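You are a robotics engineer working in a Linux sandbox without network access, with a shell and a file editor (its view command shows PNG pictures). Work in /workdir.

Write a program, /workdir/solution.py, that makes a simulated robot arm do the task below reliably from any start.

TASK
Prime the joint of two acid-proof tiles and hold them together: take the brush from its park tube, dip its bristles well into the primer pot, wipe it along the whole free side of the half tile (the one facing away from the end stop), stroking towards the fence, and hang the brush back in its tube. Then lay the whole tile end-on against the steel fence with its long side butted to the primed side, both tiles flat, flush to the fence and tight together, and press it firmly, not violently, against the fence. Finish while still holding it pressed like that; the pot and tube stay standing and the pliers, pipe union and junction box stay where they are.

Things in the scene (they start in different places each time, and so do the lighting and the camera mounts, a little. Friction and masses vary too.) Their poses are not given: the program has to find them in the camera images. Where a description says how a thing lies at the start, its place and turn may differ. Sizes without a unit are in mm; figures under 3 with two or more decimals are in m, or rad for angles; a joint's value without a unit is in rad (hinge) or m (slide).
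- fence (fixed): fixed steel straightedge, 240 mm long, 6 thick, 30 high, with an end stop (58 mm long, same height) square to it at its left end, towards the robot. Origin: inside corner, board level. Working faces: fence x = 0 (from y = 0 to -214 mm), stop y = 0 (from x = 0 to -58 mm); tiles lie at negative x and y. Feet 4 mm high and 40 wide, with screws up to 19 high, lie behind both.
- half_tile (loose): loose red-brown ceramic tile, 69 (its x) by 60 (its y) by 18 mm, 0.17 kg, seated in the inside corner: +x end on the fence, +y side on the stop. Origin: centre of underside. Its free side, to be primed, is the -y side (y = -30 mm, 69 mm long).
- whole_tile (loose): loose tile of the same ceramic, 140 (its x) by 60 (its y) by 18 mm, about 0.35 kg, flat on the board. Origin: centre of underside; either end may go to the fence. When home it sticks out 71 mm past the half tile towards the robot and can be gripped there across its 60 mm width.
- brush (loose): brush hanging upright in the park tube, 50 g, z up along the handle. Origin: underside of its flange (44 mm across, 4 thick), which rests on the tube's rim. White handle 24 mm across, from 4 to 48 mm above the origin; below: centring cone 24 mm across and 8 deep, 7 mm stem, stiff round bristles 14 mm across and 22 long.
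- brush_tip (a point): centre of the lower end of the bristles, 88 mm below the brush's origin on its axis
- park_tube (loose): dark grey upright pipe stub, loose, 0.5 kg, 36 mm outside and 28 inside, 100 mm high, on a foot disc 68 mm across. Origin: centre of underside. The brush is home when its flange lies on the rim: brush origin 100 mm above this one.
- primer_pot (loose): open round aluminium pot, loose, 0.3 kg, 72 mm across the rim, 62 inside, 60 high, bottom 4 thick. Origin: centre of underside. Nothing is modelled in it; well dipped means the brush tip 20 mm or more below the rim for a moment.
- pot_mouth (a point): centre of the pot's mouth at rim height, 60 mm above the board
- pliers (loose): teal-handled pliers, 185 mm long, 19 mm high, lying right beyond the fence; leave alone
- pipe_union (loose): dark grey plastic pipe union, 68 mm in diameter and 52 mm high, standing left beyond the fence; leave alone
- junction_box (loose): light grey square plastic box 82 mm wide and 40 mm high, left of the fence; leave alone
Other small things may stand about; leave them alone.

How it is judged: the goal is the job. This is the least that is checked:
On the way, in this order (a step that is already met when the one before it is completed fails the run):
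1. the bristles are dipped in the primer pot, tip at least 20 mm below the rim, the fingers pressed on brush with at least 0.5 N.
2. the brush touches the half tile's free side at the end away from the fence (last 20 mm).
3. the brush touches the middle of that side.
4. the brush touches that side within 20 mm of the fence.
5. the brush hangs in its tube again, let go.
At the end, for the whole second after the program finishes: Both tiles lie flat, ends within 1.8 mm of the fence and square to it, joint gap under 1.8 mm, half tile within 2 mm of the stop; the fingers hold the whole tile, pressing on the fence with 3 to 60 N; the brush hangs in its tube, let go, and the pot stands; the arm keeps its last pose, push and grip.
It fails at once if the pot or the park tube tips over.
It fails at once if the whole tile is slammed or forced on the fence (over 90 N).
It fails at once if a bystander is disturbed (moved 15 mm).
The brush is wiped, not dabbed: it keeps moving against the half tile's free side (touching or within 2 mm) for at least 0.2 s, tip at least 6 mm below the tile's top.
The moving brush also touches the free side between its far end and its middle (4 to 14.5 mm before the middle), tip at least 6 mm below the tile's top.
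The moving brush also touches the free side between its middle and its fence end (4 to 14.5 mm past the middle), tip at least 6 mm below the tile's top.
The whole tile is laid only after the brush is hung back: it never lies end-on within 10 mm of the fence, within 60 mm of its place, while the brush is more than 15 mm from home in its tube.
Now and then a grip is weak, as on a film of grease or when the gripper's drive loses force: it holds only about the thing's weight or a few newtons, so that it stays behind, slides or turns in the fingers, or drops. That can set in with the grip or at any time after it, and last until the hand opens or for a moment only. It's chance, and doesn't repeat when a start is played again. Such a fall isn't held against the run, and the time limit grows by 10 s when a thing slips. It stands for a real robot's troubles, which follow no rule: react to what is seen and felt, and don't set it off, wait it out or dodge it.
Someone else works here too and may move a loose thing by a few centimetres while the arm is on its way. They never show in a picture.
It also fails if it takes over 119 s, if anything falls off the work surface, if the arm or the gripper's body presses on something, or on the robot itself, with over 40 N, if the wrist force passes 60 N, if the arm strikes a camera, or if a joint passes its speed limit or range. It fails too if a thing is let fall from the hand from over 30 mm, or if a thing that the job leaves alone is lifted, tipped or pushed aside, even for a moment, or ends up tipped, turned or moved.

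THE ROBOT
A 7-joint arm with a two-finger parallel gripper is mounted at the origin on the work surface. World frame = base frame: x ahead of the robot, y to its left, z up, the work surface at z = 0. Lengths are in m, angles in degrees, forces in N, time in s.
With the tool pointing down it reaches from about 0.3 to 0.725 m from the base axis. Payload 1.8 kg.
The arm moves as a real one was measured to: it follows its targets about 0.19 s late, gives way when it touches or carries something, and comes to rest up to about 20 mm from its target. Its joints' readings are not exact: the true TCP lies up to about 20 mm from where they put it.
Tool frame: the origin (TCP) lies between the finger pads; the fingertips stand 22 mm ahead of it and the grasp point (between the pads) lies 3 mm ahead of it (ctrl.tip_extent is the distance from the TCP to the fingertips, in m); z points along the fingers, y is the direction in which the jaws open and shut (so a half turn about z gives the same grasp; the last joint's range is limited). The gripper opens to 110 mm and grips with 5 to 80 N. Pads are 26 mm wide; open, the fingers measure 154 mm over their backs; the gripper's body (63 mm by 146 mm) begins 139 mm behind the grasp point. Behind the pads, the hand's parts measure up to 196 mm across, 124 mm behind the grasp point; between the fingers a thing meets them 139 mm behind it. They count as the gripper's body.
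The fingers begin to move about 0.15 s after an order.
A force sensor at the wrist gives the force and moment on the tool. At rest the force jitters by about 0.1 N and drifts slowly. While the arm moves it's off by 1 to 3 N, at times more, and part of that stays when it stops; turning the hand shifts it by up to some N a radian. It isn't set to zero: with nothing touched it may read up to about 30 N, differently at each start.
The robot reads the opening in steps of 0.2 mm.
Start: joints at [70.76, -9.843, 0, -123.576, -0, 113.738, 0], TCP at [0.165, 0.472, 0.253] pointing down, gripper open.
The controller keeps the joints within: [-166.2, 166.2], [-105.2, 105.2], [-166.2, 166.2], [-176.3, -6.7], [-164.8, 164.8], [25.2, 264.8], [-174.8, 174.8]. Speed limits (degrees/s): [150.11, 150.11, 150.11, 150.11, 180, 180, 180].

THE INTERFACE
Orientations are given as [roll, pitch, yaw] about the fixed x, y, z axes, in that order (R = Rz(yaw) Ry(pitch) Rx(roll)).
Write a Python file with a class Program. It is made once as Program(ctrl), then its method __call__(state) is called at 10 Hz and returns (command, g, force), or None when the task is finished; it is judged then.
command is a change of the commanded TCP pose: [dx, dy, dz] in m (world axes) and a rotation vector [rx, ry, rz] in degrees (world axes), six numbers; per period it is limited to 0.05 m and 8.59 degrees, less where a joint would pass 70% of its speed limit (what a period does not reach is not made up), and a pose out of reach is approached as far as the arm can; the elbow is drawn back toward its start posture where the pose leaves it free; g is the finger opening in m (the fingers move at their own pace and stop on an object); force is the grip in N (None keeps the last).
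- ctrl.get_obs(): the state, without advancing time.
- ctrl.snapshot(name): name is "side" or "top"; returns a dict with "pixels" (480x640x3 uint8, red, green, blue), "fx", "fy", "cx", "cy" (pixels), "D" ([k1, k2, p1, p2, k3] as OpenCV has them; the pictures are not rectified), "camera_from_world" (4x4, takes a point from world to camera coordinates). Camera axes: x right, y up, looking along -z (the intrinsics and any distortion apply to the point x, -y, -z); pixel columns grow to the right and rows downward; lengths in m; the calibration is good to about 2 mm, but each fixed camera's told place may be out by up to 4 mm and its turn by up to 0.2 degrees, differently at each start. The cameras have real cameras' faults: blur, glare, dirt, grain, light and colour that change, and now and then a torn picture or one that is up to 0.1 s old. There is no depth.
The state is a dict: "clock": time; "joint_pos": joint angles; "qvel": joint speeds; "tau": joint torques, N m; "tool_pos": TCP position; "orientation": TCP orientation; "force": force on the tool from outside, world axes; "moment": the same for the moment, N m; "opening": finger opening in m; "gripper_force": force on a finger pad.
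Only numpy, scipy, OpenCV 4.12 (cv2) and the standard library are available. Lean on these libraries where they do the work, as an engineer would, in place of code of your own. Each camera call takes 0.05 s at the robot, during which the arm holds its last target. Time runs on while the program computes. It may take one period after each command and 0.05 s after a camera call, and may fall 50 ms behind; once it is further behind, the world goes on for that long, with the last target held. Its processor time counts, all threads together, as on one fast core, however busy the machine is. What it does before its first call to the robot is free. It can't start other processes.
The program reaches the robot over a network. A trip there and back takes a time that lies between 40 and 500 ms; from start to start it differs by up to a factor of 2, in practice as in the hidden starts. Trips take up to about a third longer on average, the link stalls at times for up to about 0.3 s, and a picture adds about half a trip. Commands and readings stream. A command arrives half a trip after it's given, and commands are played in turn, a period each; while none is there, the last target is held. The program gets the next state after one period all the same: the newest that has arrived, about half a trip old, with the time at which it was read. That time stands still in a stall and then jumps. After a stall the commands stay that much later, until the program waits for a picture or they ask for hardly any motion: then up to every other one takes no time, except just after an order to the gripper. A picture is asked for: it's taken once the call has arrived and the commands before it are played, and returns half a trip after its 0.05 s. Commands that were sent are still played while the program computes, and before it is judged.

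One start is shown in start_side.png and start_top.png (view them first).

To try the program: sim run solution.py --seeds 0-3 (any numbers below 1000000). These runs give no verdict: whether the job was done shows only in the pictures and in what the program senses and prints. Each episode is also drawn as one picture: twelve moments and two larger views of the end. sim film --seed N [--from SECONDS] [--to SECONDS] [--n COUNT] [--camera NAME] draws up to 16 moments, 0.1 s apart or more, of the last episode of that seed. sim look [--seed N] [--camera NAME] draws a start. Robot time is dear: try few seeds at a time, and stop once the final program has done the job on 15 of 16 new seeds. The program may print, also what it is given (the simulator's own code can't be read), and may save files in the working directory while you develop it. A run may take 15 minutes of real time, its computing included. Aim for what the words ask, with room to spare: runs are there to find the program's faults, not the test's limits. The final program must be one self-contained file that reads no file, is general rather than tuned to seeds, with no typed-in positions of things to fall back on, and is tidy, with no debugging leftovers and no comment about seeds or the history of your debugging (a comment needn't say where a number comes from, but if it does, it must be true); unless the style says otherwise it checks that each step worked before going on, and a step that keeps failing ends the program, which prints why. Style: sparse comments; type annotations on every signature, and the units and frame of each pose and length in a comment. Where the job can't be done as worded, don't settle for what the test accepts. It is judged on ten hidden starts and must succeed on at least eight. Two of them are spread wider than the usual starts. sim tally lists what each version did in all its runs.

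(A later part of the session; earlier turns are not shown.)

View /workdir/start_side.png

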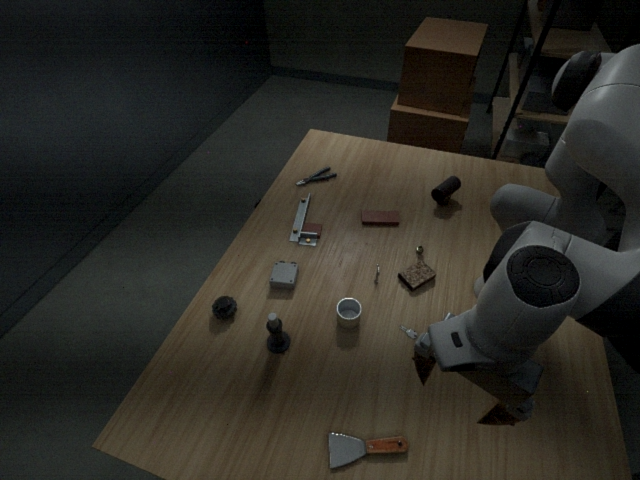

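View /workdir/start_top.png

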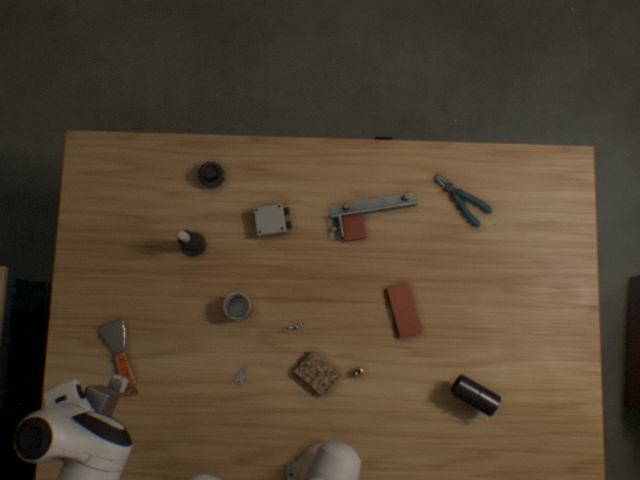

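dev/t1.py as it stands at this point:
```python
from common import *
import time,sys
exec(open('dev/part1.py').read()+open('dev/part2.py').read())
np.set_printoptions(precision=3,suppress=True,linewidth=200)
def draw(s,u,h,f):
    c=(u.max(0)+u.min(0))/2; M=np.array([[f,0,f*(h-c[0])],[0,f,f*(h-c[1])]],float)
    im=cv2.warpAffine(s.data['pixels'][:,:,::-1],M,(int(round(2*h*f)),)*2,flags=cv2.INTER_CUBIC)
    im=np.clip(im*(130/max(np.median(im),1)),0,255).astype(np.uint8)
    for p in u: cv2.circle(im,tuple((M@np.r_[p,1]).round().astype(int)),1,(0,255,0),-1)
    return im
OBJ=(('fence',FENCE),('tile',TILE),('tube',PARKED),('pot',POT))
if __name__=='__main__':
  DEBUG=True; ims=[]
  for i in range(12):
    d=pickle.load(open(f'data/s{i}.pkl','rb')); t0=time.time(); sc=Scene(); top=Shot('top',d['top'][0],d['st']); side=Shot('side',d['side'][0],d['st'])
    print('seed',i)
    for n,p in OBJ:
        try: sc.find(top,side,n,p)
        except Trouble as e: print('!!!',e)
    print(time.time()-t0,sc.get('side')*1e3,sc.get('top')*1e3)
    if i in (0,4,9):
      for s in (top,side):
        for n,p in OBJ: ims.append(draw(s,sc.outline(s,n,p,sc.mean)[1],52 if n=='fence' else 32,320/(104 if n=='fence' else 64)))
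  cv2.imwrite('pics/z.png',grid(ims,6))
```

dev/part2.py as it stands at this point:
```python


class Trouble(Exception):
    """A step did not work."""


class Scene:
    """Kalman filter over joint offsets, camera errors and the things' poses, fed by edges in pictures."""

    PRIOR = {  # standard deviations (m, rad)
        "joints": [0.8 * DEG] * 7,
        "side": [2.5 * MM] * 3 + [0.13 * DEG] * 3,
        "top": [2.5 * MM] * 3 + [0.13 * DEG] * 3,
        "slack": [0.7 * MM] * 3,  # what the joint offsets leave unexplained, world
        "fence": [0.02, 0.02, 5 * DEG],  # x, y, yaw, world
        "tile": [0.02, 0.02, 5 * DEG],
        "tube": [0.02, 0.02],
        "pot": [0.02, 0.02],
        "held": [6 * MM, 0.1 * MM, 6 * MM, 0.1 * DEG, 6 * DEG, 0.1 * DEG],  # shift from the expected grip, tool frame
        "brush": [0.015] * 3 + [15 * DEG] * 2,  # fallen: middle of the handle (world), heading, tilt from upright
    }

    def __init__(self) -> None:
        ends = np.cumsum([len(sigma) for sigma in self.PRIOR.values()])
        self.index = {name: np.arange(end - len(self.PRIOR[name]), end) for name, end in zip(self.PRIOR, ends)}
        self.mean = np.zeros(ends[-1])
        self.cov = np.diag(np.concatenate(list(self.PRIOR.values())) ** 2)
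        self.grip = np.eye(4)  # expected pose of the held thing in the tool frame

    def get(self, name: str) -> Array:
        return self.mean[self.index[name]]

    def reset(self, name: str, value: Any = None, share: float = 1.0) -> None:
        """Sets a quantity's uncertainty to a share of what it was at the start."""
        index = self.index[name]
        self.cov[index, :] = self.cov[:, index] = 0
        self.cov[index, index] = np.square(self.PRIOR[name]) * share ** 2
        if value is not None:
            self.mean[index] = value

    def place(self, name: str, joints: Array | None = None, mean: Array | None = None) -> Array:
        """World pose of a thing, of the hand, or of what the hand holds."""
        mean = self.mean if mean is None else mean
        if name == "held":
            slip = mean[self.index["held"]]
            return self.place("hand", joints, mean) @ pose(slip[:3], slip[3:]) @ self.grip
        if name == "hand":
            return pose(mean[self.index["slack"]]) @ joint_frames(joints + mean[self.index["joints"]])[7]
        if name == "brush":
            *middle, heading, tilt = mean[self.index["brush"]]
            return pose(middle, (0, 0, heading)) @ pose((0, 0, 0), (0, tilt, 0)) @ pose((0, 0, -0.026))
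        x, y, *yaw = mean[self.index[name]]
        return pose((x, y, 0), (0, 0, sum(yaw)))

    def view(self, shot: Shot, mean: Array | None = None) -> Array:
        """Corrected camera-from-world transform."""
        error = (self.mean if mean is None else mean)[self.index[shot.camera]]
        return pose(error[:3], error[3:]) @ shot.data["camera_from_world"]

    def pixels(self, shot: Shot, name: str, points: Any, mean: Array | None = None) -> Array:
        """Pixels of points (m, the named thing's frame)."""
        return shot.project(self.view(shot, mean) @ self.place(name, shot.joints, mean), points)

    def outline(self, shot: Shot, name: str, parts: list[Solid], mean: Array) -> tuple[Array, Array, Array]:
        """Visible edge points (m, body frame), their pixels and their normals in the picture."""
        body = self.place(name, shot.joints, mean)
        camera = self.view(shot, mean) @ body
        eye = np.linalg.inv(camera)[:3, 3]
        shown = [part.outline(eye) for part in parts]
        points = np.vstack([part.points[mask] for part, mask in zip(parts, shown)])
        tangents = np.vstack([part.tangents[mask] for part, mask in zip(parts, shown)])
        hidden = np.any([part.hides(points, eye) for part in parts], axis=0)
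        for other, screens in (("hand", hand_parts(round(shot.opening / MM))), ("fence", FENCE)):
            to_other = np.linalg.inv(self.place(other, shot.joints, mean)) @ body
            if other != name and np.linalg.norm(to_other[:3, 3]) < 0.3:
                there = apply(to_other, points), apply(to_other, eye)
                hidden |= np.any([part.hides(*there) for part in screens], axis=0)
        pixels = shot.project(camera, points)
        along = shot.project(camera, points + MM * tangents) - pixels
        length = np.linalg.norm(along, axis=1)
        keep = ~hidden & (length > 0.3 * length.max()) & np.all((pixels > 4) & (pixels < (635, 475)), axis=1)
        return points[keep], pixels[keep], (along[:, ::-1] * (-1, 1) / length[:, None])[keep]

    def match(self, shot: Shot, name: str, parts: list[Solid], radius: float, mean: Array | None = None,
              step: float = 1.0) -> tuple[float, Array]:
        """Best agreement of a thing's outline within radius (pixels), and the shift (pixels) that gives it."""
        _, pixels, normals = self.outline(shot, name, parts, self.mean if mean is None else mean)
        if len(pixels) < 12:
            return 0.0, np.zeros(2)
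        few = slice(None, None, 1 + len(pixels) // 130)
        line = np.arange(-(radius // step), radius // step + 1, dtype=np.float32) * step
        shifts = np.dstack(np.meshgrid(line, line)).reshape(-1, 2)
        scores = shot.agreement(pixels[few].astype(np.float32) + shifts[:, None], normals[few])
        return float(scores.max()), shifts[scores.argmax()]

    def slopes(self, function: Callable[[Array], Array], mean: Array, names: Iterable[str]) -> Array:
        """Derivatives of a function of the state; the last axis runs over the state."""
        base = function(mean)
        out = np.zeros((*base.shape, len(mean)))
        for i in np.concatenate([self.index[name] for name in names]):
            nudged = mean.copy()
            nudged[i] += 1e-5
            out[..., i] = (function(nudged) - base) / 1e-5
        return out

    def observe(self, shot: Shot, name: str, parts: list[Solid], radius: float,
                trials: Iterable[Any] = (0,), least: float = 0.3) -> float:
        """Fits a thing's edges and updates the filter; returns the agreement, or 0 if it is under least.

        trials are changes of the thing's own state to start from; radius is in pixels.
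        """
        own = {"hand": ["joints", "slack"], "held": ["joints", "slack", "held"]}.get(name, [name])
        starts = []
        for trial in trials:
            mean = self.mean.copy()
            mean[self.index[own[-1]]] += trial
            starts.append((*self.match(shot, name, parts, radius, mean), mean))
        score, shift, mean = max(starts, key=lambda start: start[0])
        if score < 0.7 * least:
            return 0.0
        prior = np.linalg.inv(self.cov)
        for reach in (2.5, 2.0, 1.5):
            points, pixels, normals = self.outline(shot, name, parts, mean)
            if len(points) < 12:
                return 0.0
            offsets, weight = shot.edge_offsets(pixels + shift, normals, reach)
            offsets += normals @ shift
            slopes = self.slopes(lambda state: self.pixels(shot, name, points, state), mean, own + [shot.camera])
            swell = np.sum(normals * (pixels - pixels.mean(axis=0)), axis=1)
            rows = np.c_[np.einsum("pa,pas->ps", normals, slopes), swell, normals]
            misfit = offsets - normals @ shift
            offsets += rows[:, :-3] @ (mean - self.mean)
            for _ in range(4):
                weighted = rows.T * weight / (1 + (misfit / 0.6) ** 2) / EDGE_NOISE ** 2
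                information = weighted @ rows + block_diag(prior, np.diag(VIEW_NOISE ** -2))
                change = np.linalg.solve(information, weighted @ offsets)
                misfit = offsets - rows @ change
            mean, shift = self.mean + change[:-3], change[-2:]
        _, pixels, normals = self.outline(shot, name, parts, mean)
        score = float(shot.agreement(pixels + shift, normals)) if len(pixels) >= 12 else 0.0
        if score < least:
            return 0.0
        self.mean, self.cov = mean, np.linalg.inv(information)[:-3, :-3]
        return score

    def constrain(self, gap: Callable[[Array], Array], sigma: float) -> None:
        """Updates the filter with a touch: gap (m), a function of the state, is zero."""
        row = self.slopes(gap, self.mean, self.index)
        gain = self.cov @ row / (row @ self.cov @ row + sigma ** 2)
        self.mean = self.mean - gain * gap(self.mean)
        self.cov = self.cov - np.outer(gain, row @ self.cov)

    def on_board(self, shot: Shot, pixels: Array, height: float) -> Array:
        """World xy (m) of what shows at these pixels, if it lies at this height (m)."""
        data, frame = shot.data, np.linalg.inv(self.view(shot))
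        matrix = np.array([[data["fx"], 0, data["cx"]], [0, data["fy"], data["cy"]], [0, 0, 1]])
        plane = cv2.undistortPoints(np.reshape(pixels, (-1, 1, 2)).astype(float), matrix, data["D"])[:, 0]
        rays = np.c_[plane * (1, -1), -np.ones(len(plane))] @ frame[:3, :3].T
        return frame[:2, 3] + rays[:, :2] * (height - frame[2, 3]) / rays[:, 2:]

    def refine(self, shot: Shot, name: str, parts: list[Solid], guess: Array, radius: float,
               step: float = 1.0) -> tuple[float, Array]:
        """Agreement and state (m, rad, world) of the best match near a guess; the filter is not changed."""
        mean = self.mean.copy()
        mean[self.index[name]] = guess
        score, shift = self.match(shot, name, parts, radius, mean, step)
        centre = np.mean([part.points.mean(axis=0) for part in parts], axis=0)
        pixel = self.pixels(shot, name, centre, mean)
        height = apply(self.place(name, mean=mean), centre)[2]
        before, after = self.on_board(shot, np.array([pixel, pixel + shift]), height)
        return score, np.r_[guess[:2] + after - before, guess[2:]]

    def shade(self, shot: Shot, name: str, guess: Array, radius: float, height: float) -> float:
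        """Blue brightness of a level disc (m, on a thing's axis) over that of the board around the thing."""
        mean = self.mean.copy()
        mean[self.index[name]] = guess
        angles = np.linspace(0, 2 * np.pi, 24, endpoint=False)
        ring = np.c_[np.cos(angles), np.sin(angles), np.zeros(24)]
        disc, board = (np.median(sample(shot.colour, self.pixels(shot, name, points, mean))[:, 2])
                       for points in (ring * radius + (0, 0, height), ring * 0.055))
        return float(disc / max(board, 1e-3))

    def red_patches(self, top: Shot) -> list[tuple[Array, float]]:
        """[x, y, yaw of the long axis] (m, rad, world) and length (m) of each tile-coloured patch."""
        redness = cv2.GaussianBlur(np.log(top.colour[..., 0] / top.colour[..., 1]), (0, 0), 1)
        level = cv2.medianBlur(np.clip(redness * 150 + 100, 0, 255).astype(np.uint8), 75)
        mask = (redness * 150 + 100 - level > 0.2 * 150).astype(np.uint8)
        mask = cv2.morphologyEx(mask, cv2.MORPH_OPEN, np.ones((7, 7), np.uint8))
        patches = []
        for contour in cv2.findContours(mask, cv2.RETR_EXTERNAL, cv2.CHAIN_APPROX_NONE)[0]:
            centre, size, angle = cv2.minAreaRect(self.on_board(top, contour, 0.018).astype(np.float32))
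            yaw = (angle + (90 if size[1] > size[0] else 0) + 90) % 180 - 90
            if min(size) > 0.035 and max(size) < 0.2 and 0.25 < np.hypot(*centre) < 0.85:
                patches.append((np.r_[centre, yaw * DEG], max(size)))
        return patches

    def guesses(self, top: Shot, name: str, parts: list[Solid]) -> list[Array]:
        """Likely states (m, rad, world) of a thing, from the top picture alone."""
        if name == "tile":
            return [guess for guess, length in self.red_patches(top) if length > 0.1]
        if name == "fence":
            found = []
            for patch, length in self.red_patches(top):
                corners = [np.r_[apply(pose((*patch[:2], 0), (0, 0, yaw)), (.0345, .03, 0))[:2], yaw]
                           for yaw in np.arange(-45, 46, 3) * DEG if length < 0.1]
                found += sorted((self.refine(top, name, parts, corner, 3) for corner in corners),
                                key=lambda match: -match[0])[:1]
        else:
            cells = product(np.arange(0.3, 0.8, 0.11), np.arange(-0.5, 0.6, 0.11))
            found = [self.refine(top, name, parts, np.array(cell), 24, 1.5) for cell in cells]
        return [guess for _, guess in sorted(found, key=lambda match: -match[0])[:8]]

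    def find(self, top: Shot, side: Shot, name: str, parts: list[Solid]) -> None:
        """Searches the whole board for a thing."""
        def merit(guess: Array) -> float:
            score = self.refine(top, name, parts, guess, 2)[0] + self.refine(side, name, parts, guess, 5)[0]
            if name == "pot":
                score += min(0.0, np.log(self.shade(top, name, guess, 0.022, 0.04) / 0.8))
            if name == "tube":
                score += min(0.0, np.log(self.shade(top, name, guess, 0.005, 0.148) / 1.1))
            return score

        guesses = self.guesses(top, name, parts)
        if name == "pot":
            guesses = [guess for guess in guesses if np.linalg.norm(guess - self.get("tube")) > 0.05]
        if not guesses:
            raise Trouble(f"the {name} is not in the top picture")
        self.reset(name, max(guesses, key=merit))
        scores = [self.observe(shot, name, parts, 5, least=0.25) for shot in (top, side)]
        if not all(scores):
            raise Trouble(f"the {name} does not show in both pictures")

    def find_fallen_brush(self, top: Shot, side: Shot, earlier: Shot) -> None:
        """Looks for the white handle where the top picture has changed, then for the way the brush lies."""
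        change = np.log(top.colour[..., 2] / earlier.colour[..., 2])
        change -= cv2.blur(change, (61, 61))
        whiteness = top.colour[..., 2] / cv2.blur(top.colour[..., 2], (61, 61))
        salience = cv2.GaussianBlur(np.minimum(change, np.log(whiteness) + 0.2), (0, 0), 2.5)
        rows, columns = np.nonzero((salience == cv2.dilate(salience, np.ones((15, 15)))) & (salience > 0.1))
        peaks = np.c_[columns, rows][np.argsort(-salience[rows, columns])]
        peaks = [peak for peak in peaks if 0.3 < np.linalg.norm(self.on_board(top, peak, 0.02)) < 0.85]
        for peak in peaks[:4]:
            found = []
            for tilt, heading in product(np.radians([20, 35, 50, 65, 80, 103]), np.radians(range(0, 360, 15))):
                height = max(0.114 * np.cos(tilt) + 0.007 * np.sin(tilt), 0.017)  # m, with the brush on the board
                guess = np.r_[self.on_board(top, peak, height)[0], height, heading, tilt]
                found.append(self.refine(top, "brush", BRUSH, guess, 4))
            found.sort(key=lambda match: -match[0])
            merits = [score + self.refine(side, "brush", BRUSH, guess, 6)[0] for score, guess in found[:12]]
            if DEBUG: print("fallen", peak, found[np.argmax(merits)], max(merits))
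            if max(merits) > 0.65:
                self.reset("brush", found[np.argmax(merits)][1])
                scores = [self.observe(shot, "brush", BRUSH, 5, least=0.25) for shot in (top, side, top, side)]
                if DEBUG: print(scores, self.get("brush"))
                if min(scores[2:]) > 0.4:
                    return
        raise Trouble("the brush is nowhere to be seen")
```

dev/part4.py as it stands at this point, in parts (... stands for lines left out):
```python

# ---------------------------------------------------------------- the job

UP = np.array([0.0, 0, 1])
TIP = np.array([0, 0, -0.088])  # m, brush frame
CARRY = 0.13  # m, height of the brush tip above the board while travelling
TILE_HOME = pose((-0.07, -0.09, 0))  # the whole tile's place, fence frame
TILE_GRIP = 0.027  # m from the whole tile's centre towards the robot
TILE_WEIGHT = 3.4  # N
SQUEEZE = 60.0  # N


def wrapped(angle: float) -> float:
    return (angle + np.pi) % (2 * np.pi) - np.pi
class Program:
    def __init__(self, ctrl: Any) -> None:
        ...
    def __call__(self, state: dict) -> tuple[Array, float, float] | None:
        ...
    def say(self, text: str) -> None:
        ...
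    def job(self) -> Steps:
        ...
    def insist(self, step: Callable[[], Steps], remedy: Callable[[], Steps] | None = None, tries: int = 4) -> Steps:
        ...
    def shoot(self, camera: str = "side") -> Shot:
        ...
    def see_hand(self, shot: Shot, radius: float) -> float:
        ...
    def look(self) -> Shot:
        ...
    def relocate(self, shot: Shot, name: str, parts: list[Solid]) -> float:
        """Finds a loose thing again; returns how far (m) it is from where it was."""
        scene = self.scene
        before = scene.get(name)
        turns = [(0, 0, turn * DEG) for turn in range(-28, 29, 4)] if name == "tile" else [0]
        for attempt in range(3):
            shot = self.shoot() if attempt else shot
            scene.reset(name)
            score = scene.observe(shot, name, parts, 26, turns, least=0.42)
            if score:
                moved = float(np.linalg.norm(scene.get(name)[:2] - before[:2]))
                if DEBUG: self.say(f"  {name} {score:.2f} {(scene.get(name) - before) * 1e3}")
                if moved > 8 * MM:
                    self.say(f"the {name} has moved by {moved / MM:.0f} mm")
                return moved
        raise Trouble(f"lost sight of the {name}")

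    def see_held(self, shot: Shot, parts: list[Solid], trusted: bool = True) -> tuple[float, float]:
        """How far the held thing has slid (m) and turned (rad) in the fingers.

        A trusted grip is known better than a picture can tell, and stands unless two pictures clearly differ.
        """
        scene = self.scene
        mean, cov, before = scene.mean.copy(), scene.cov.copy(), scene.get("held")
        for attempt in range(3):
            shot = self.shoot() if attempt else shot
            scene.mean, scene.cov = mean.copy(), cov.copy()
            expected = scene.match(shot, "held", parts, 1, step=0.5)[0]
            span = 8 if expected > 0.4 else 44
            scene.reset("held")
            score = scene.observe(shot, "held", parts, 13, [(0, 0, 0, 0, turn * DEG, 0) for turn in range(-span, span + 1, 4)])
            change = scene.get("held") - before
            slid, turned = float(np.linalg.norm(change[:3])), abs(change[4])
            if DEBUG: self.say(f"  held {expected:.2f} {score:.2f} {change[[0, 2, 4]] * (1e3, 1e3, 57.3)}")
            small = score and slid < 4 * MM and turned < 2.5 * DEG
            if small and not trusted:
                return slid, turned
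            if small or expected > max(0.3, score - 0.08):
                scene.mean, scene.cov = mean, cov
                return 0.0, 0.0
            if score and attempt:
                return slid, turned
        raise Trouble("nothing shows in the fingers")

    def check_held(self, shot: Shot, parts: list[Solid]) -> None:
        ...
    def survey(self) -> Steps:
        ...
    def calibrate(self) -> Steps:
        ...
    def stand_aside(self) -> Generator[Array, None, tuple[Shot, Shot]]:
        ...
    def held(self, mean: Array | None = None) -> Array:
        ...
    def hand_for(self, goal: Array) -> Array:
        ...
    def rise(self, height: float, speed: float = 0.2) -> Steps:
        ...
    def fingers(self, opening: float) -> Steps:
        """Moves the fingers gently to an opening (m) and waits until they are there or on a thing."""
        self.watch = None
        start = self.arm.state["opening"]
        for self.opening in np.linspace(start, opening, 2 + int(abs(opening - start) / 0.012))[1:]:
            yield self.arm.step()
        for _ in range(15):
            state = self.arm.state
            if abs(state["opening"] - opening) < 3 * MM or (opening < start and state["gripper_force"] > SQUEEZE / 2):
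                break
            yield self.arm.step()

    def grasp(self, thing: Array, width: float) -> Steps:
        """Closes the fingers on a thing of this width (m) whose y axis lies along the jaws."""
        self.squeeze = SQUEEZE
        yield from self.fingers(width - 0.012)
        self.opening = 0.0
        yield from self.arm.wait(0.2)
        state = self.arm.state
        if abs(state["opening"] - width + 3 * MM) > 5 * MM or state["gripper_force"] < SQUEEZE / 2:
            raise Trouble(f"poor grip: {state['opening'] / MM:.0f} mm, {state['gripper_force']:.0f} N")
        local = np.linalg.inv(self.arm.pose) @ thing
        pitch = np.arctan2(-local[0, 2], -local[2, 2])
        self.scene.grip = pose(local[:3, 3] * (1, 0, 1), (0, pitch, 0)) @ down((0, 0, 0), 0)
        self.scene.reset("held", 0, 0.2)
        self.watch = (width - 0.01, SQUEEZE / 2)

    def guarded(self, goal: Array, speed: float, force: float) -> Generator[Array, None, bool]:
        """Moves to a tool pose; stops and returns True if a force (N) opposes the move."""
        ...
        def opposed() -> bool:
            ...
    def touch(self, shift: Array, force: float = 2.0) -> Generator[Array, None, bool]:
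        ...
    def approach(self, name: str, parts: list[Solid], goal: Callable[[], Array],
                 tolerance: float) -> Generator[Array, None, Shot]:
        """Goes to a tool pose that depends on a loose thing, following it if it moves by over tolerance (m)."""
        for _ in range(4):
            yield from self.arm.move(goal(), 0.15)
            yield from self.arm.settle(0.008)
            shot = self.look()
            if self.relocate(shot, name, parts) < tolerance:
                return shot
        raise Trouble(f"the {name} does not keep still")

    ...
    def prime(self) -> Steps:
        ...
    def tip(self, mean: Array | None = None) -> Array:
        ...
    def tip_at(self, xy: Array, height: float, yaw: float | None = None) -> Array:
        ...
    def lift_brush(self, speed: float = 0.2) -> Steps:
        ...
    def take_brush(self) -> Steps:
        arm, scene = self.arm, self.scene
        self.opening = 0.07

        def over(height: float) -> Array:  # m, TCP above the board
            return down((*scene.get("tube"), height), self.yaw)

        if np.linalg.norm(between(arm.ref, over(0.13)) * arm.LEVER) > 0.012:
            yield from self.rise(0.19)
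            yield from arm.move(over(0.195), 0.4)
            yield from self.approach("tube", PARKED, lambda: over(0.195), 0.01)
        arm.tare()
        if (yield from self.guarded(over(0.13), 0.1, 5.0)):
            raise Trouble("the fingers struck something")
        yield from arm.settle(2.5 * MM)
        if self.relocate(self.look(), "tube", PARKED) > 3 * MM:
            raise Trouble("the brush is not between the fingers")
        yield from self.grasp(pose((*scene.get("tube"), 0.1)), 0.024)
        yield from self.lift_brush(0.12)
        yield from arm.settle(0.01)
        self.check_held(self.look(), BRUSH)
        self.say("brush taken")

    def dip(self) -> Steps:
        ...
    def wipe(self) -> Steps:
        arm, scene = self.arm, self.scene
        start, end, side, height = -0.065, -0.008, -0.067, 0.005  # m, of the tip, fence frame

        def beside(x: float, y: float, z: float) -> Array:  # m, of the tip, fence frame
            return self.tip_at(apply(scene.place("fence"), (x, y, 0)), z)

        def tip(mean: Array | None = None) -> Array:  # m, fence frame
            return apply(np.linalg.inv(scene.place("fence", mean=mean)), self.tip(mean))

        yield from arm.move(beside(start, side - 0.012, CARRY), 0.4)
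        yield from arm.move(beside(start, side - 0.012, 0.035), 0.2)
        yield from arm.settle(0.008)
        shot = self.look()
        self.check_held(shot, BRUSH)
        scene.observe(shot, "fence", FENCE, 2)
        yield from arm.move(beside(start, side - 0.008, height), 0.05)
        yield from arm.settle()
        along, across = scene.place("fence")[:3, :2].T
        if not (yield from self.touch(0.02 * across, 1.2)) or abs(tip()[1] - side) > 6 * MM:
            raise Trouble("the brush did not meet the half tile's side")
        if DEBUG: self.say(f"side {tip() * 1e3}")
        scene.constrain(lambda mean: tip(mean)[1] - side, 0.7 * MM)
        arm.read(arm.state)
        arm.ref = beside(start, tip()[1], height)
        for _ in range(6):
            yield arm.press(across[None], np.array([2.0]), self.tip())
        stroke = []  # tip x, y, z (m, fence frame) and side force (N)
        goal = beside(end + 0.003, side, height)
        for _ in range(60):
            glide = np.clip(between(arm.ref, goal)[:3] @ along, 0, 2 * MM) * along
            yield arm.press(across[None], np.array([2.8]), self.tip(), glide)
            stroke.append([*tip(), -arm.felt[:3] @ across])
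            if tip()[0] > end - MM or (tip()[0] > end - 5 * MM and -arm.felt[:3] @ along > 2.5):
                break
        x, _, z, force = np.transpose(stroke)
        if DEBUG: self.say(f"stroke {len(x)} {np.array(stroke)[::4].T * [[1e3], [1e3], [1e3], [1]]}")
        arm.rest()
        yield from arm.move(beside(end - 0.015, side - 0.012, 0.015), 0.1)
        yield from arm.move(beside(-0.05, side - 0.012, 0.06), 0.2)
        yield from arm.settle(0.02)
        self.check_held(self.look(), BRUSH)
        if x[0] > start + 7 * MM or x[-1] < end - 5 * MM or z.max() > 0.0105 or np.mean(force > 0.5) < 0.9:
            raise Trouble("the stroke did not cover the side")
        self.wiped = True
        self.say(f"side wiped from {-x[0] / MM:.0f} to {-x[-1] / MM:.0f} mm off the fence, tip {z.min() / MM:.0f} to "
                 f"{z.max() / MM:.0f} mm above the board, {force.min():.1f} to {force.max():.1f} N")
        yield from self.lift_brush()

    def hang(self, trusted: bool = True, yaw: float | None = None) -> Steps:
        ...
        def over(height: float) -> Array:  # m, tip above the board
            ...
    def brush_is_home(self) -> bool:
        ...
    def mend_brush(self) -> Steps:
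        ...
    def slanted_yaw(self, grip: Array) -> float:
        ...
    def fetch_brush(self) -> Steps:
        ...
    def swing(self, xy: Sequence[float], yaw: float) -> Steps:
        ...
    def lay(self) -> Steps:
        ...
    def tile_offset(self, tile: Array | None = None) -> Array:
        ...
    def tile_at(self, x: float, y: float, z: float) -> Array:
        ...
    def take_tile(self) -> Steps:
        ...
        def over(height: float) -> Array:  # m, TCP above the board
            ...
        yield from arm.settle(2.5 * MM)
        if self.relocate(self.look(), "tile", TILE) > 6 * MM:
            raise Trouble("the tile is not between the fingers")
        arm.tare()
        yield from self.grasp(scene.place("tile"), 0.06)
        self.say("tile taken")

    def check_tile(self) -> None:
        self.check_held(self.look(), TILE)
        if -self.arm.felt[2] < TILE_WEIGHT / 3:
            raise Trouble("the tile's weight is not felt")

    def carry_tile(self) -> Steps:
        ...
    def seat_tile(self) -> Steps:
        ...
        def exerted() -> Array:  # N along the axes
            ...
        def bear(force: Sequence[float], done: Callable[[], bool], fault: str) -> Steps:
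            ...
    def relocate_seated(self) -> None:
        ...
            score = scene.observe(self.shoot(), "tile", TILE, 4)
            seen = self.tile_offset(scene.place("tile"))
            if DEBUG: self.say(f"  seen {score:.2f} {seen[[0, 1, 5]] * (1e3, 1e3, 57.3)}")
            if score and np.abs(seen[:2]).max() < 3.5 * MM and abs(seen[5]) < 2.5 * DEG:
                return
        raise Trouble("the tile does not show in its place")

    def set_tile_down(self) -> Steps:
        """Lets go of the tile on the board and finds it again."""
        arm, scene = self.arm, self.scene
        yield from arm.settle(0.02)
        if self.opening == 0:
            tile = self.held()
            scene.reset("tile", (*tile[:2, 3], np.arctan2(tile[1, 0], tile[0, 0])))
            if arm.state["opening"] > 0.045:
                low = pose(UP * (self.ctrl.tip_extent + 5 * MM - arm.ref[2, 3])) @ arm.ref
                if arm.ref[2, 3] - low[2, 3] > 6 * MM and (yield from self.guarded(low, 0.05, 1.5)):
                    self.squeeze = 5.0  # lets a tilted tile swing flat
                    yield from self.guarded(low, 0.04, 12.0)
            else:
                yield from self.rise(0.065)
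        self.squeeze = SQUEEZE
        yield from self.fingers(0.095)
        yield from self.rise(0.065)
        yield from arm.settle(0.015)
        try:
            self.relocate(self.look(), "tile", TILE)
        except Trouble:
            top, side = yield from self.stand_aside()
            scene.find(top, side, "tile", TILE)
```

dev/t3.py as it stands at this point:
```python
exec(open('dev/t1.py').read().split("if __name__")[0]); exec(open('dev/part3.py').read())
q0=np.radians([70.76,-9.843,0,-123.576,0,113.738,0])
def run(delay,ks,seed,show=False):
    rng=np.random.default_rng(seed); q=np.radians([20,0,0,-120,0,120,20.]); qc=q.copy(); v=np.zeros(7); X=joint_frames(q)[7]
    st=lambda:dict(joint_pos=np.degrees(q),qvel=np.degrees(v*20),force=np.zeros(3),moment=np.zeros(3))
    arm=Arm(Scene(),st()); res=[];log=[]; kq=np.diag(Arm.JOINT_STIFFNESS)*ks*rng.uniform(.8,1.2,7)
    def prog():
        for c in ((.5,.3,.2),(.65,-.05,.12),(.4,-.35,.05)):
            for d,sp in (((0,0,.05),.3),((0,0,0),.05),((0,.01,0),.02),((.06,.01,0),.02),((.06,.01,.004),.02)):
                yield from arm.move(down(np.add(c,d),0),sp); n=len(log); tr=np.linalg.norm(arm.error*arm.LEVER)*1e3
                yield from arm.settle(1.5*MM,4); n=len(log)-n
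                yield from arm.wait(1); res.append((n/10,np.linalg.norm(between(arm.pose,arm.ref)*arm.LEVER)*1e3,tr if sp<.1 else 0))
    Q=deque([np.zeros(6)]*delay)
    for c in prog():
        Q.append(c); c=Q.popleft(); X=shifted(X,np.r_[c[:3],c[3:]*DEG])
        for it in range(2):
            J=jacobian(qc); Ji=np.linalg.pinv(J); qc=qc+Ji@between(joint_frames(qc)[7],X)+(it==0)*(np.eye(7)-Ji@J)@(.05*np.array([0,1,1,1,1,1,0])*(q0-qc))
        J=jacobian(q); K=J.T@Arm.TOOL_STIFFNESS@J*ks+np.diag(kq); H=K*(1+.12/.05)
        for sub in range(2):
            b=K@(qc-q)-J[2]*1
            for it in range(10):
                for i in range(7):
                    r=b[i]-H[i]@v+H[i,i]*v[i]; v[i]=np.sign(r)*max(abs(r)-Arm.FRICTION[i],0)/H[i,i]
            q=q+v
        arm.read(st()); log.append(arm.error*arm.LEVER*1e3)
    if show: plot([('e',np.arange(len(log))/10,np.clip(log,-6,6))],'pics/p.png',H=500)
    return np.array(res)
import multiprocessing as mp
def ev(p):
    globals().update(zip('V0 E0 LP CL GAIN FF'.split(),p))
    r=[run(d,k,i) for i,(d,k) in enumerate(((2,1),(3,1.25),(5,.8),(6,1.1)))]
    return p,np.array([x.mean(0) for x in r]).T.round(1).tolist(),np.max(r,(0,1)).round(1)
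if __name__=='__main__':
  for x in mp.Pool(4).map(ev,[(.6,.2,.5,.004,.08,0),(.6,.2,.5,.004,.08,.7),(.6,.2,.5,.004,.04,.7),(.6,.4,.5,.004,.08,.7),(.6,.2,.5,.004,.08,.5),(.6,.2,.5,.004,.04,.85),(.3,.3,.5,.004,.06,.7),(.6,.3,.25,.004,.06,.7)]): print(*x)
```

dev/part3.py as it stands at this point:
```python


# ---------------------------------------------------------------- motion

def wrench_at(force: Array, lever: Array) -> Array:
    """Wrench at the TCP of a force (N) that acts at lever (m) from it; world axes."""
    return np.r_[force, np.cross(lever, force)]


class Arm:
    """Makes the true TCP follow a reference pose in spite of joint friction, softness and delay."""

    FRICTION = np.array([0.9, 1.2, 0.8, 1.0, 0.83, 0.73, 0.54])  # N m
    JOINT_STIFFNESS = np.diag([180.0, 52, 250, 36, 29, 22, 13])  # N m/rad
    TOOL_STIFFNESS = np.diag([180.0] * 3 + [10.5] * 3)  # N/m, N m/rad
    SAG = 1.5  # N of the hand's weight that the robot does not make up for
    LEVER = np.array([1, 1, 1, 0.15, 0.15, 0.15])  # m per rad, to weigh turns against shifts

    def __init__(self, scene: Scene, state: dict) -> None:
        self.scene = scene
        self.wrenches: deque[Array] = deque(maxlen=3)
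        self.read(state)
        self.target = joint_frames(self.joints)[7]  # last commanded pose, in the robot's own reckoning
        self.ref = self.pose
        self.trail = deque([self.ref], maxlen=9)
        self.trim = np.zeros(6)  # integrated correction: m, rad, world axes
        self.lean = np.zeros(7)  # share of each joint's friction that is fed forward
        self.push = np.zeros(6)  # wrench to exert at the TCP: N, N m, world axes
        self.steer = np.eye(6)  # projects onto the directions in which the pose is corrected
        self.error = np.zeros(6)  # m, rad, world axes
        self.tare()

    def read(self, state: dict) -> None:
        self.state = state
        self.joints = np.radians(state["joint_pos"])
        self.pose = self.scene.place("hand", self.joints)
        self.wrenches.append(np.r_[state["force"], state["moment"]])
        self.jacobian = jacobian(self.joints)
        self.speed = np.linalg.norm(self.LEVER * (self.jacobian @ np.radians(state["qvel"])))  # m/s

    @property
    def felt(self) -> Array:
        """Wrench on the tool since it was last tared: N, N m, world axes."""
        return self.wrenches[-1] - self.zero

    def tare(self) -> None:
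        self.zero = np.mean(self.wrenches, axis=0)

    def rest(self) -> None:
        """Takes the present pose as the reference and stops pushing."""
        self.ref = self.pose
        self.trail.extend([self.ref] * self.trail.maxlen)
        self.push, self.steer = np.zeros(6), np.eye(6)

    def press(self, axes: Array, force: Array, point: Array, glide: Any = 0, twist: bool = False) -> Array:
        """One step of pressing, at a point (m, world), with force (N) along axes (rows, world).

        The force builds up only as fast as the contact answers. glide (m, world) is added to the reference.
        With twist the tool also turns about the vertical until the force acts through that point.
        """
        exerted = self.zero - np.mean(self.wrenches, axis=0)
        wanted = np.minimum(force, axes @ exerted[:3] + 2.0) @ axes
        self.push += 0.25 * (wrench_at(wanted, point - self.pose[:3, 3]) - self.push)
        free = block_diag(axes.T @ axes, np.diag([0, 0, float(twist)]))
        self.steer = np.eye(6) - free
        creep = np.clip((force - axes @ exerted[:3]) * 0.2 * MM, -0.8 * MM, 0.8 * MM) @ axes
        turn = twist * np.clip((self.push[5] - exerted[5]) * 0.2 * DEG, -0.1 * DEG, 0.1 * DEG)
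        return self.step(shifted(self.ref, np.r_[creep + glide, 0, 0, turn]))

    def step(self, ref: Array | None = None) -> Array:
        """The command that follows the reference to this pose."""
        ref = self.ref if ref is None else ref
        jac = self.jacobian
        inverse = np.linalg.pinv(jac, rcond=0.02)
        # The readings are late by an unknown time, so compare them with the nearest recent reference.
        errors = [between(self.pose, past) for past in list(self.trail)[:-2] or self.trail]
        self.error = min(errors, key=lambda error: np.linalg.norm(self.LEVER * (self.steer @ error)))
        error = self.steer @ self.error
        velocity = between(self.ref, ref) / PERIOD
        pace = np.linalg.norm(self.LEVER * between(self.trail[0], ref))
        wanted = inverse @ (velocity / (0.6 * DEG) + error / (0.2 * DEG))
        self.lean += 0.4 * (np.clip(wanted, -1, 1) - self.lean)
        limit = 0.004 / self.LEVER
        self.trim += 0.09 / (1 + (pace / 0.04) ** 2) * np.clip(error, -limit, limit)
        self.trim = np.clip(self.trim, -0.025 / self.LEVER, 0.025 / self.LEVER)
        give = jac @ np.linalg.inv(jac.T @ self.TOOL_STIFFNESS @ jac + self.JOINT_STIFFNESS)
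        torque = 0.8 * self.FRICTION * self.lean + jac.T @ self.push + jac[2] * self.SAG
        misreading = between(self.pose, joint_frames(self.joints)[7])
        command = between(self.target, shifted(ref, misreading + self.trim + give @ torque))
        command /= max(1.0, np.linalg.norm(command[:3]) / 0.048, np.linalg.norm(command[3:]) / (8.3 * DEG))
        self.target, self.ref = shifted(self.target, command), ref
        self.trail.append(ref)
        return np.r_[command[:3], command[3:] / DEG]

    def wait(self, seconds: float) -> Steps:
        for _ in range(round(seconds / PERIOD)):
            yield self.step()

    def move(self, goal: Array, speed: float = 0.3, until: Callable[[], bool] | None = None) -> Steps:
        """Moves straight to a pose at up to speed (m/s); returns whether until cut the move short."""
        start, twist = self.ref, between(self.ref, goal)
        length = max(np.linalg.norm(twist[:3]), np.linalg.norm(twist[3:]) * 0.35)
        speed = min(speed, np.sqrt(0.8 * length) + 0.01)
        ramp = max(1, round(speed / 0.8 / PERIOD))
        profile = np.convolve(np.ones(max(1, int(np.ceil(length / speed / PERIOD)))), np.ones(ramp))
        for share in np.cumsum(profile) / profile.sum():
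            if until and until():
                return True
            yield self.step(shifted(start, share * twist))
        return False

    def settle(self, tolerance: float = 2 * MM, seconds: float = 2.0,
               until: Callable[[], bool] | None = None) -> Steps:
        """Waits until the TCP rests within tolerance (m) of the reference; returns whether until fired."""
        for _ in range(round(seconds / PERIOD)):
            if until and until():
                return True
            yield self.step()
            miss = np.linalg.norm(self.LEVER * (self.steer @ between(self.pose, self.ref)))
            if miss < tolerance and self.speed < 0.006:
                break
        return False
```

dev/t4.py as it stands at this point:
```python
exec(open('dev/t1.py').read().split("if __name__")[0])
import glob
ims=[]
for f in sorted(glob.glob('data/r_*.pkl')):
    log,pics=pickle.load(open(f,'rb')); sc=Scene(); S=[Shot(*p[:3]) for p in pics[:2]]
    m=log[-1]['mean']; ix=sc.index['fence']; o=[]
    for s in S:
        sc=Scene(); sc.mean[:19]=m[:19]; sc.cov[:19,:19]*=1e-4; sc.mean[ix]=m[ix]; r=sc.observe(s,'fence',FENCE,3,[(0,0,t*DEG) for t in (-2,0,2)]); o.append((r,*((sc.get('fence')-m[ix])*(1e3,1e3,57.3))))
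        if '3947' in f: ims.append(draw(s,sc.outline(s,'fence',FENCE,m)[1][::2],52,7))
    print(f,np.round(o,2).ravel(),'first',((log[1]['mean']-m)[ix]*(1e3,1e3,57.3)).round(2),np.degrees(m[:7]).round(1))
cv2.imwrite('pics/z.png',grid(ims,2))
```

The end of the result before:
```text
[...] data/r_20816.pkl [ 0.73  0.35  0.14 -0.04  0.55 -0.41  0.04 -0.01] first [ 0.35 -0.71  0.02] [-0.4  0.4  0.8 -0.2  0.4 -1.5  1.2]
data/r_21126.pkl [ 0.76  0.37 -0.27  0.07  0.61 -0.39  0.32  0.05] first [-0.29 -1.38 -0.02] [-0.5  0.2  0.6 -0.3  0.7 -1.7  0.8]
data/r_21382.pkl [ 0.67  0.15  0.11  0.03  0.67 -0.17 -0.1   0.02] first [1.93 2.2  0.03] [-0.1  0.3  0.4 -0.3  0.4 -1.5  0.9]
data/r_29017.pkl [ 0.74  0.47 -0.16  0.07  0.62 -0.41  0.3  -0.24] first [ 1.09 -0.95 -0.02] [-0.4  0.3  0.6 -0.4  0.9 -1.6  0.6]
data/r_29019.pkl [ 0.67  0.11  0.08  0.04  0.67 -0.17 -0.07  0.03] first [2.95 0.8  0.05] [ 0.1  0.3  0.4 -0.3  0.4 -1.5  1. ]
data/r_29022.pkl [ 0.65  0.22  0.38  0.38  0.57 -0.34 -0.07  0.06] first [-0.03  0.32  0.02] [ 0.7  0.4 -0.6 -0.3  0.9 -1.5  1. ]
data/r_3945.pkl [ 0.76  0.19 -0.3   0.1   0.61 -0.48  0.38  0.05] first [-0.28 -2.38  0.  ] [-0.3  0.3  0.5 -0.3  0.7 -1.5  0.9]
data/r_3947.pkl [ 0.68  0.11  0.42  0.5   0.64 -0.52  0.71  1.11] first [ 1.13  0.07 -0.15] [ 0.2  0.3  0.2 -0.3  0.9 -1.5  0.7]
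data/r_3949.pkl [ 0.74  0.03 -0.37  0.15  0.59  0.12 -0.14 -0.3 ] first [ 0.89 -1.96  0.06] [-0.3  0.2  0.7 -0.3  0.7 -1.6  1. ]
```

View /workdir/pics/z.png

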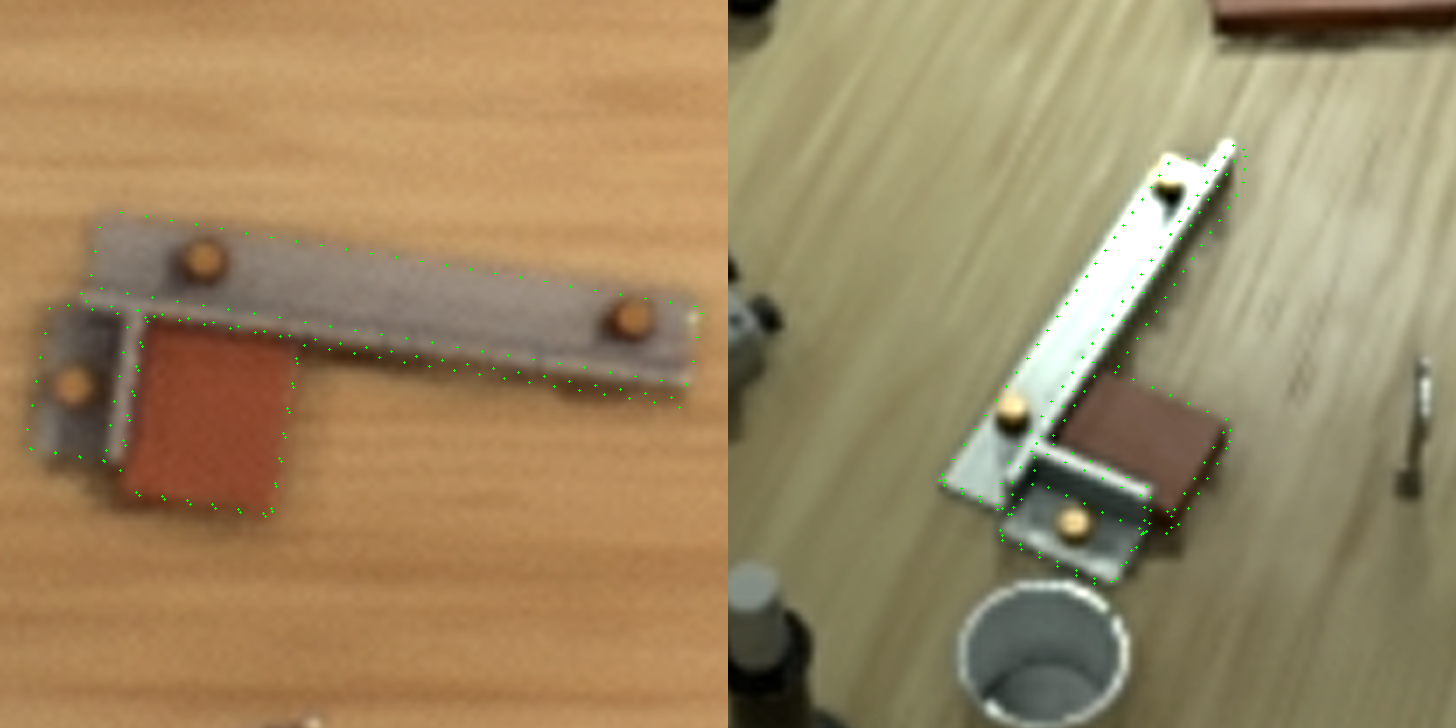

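```bash
cd /workdir; cat > dev/ed.py <<'E'
class F:
    def __init__(s,p): s.p=p; s.s=open(p).read()
    def rep(s,a,b):
        assert a in s.s,a
        s.s=s.s.replace(a,b); s.save()
    def cut(s,a,b,new):
        i=s.s.index(a); j=s.s.index(b,i); s.s=s.s[:i]+new+s.s[j:]; s.save()
    def save(s): open(s.p,'w').write(s.s)
E
python3 - <<'E'
import sys; sys.path.insert(0,'dev'); from ed import F
f=F('dev/part2.py')
f.cut("    def observe","        prior = np.linalg.inv",'''    def search(self, shot: Shot, name: str, parts: list[Solid], radius: float, span: float) -> tuple[float, Array, Array]:
        """Best agreement within radius (pixels) and a turn of span (degrees); its shift (pixels) and state."""
        def attempt(turn: float) -> tuple[float, Array, Array, float]:
            mean = self.mean.copy()
            if turn:
                mean[self.index[name][4 if name == "held" else 2]] += turn * DEG
            score, shift = self.match(shot, name, parts, radius, mean)
            return score - 0.002 * abs(turn), shift, mean, turn

        def best(attempts: list[tuple]) -> tuple[float, Array, Array, float]:
            return max(attempts, key=lambda found: found[0])

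        found = best([attempt(turn) for turn in np.arange(-(span // 4), span // 4 + 1) * 4])
        for step in (2, 1, 0.5) if span else ():
            found = best([found, attempt(found[3] - step), attempt(found[3] + step)])
        return found[:3]

    def observe(self, shot: Shot, name: str, parts: list[Solid], radius: float, span: float = 0,
                least: float = 0.3) -> float:
        """Searches for a thing, fits its edges and updates the filter; returns the agreement, or 0 if under least."""
        own = {"hand": ["joints", "slack"], "held": ["joints", "slack", "held"]}.get(name, [name])
        score, shift, mean = self.search(shot, name, parts, radius, span)
        if score < 0.7 * least:
            return 0.0
''')
f.rep("        return float(scores.max()), shifts[scores.argmax()]","        best = np.argmax(scores - 0.002 * np.linalg.norm(shifts, axis=1))\n        return float(scores[best]), shifts[best]")
f.cut("        for other, screens in","        pixels = shot.project(camera, points)",'''        screens = {"hand": hand_parts(round(shot.opening / MM))}
        if name in ("tile", "held", "brush"):
            screens.update(fence=FENCE, pot=POT, tube=TUBE)
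        for other in screens.keys() - {name}:
            to_other = np.linalg.inv(self.place(other, shot.joints, mean)) @ body
            if np.linalg.norm(to_other[:3, 3]) < 0.3:
                there = apply(to_other, points), apply(to_other, eye)
                hidden |= np.any([part.hides(*there) for part in screens[other]], axis=0)
''')
f.rep("scores = [self.observe(shot, name, parts, 5, least=0.25) for shot in (top, side)]","""span = 4 if name in ("fence", "tile") else 0
        scores = [self.observe(top, name, parts, 5, span, least=0.25), self.observe(side, name, parts, 5, least=0.25)]""")
f=F('dev/part4.py')
f.rep('''        turns = [(0, 0, turn * DEG) for turn in range(-28, 29, 4)] if name == "tile" else [0]
''','')
f.rep("26, turns, least=0.42",'26, 28 if name == "tile" else 0, least=0.42')
f.rep('13, [(0, 0, 0, 0, turn * DEG, 0) for turn in range(-span, span + 1, 4)])','13, span)')
f.rep('''        scene.observe(shot, "fence", FENCE, 2)
''','')
f.rep('''        shot = self.look()
        self.check_held(shot, BRUSH)
        yield from arm.move(beside(start, side - 0.008''','''        self.check_held(self.look(), BRUSH)
        yield from arm.move(beside(start, side - 0.008''')
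f.cut('''        state = self.arm.state
        if abs(state["opening"] - width''','''        self.watch = (width''','''        local = np.linalg.inv(self.arm.pose) @ thing
        pitch = np.arctan2(-local[0, 2], -local[2, 2])
        self.scene.grip = pose(local[:3, 3] * (1, 0, 1), (0, pitch, 0)) @ down((0, 0, 0), 0)
        self.scene.reset("held", 0, 0.2)
        state = self.arm.state
        if abs(state["opening"] - width + 3 * MM) > 5 * MM or state["gripper_force"] < SQUEEZE / 2:
            raise Trouble(f"poor grip: {state['opening'] / MM:.0f} mm, {state['gripper_force']:.0f} N")
''')
f.rep("TILE_GRIP = 0.027","TILE_GRIP = 0.03")
f.cut("    def check_tile","    def set_tile_down",'''    def check_tile(self) -> Shot:
        shot = self.look()
        self.check_held(shot, TILE)
        if -self.arm.felt[2] < TILE_WEIGHT / 3:
            raise Trouble("the tile's weight is not felt")
        return shot

    def free_lane(self, shot: Shot) -> float:
        """How far (m, along the fence) from its place the tile can come down clear of the pot and the tube."""
        scene, lane = self.scene, -0.014
        for name, parts in (("pot", POT), ("tube", PARKED)):
            if np.linalg.norm(self.tile_offset(scene.place(name))[:2]) < 0.2:
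                scene.reset(name)
                scene.observe(shot, name, parts, 22, least=0.45)
                x, y = self.tile_offset(scene.place(name))[:2]
                for rear, edge in ((-0.095, 0.03), (-0.07, 0.06)):  # m, tile frame: the tile, and a finger on it
                    beyond = max(0.0, rear - x)
                    if beyond < 0.046:
                        lane = min(lane, y - edge - np.sqrt(0.046 ** 2 - beyond ** 2))
        return max(lane, -0.14)

    def carry_tile(self) -> Steps:
        arm = self.arm
        arm.push = wrench_at(TILE_WEIGHT * UP, self.held()[:3, 3] - arm.pose[:3, 3])
        yield from self.rise(arm.ref[2, 3] + 0.042, 0.08)
        yield from arm.settle(0.015)
        lane = self.free_lane(self.check_tile())
        x, y = self.tile_offset()[:2]
        if x > -0.025 and y < -0.19:
            yield from arm.move(self.tile_at(-0.025, -0.19, 0.042), 0.2)  # round the fence's free end
        yield from arm.move(self.tile_at(-0.022, lane - 0.006, 0.042), 0.2)
        yield from arm.move(self.tile_at(-0.014, lane, 0.01), 0.1)
        yield from arm.settle(0.008)
        self.check_tile()
        if lane < -0.02:
            self.say("the pot or the tube stands close: coming in low from the side")
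            yield from arm.move(self.tile_at(-0.009, lane, 0.003), 0.03)
            yield from arm.move(self.tile_at(-0.009, -0.008, 0.003), 0.03)

    def seat_tile(self) -> Steps:
        arm = self.arm
        fence = self.scene.place("fence")
        axes = fence[:3, :3].T * [[1], [1], [-1]]  # towards the fence, the half tile and the board
        joint = apply(fence, (-0.045, -0.09, 0.007))  # m, world: where the forces should act

        def exerted() -> Array:  # N along the axes
            return axes @ (arm.zero - np.mean(arm.wrenches, axis=0))[:3]

        def bear(force: Sequence[float], done: Callable[[Array], bool], fault: str) -> Steps:
            """Presses along the last len(force) axes (N) until done has held for a moment."""
            streak = 0
            for k in range(90):
                yield arm.press(axes[-len(force):], np.array(force), joint, twist=len(force) == 3)
                offset = self.tile_offset()
                if DEBUG and k % 5 == 4: self.say(f"  {offset * np.r_[[1e3] * 3, [57.3] * 3]} {exerted()} {arm.felt[3:] @ fence[:3, :3]}")
                if offset[0] > 9 * MM:
                    raise Trouble("the fingers slid along the tile")
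                streak = streak + 1 if done(offset) else 0
                if streak > 2:
                    return
            raise Trouble(fault)

        def seated(offset: Array, tilt: float) -> bool:  # tilt in rad
            return (exerted()[0] > 14 and exerted()[1] > 3 and -5 * MM < offset[0] < 9 * MM and abs(offset[1]) < 4 * MM
                    and abs(offset[2]) < 2.5 * MM and np.abs(offset[3:5]).max() < tilt and abs(offset[5]) < 3 * DEG)

        yield from arm.move(self.tile_at(-0.009, -0.006, min(self.tile_offset()[2], 0.001)), 0.05)
        yield from arm.settle(3 * MM, 1.0)
        yield from bear([3], lambda offset: exerted()[2] > 0, "the tile does not come down on the board")
        yield from bear([7, 3], lambda offset: exerted()[1] > 4.5 and offset[1] > -3 * MM,
                        "the tile does not reach the half tile")
        yield from bear([18, 7, 4], lambda offset: seated(offset, DEG), "the tile does not seat against the fence")
        for k in range(25):
            yield arm.press(axes, np.array([18, 7, 4]), joint, twist=True)
            if k > 6 and seated(self.tile_offset(), 0.35 * DEG):
                break
        yield from arm.wait(0.8)
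        offset = self.tile_offset()
        if not seated(offset, DEG):
            raise Trouble("the tile does not stay pressed flat against the fence")
        self.say(f"done: pushing with {exerted()[0]:.0f} N at the fence and {exerted()[1]:.0f} N at the joint; by the arm's"
                 f" reckoning the tile is off by {np.round(offset[:3] / MM, 1)} mm, {np.round(offset[3:] / DEG, 1)} degrees")

''')
f=F('dev/part3.py')
f.cut("        wanted = np.minimum(force","        free =",'''        wanted = np.minimum(force, axes @ exerted[:3] + 2.5)
        self.push += 0.3 * (wrench_at(wanted @ axes, point - self.pose[:3, 3]) - self.push)
''')
f.rep("np.clip((force - axes @ exerted[:3]) * 0.2 * MM, -0.8 * MM, 0.8 * MM) @ axes","np.clip(wanted - axes @ exerted[:3], -2.5, 2.5) * 0.12 * MM @ axes")
f.rep('''        start, twist = self.ref, between(self.ref, goal)
''','''        if goal[2, 2] > 0 or goal[2, 3] < 0:
            raise Trouble("the hand would point upwards or go into the board")
        start, twist = self.ref, between(self.ref, goal)
''')
E
sed -i 's/,\[(0,0,t\*DEG) for t in (-2,0,2)\])/,4)/' dev/t4.py
cat > dev/t5.py <<'E'
exec(open('dev/t1.py').read().split("if __name__")[0])
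log,pics=pickle.load(open('data/r_3947.pkl','rb')); sc=Scene(); S=[Shot(*p[:3]) for p in pics[:2]]; sc.find(*S,'fence',FENCE); print((sc.get('fence')-log[1]['mean'][sc.index['fence']])*(1e3,1e3,57.3))
log,pics=pickle.load(open('data/r_3949.pkl','rb'))
for p in pics:
  if 72<p[2]['clock']<79:
    sc=Scene(); sc.mean,sc.cov,sc.grip=[x.copy() for x in p[3:]]; H=sc.place('fence')@pose((-.07,-.09,0)); h=np.r_[H[:2,3],sc.get('fence')[2]]; sc.reset('tile',h); t=time.time()
    print(sc.observe(Shot(*p[:3]),'tile',TILE,26,28),(sc.get('tile')-h)*(1e3,1e3,57.3),time.time()-t)
E
python3 dev/t5.py
```

```text
[-0.374  1.839  1.447]
0.5500574707984924 [0.46  0.698 0.031] 0.4306678771972656
0.505692720413208 [3.66  0.172 0.033] 0.42139363288879395
0.4883623719215393 [ 1.321 -0.316 -1.186] 0.22543644905090332
```

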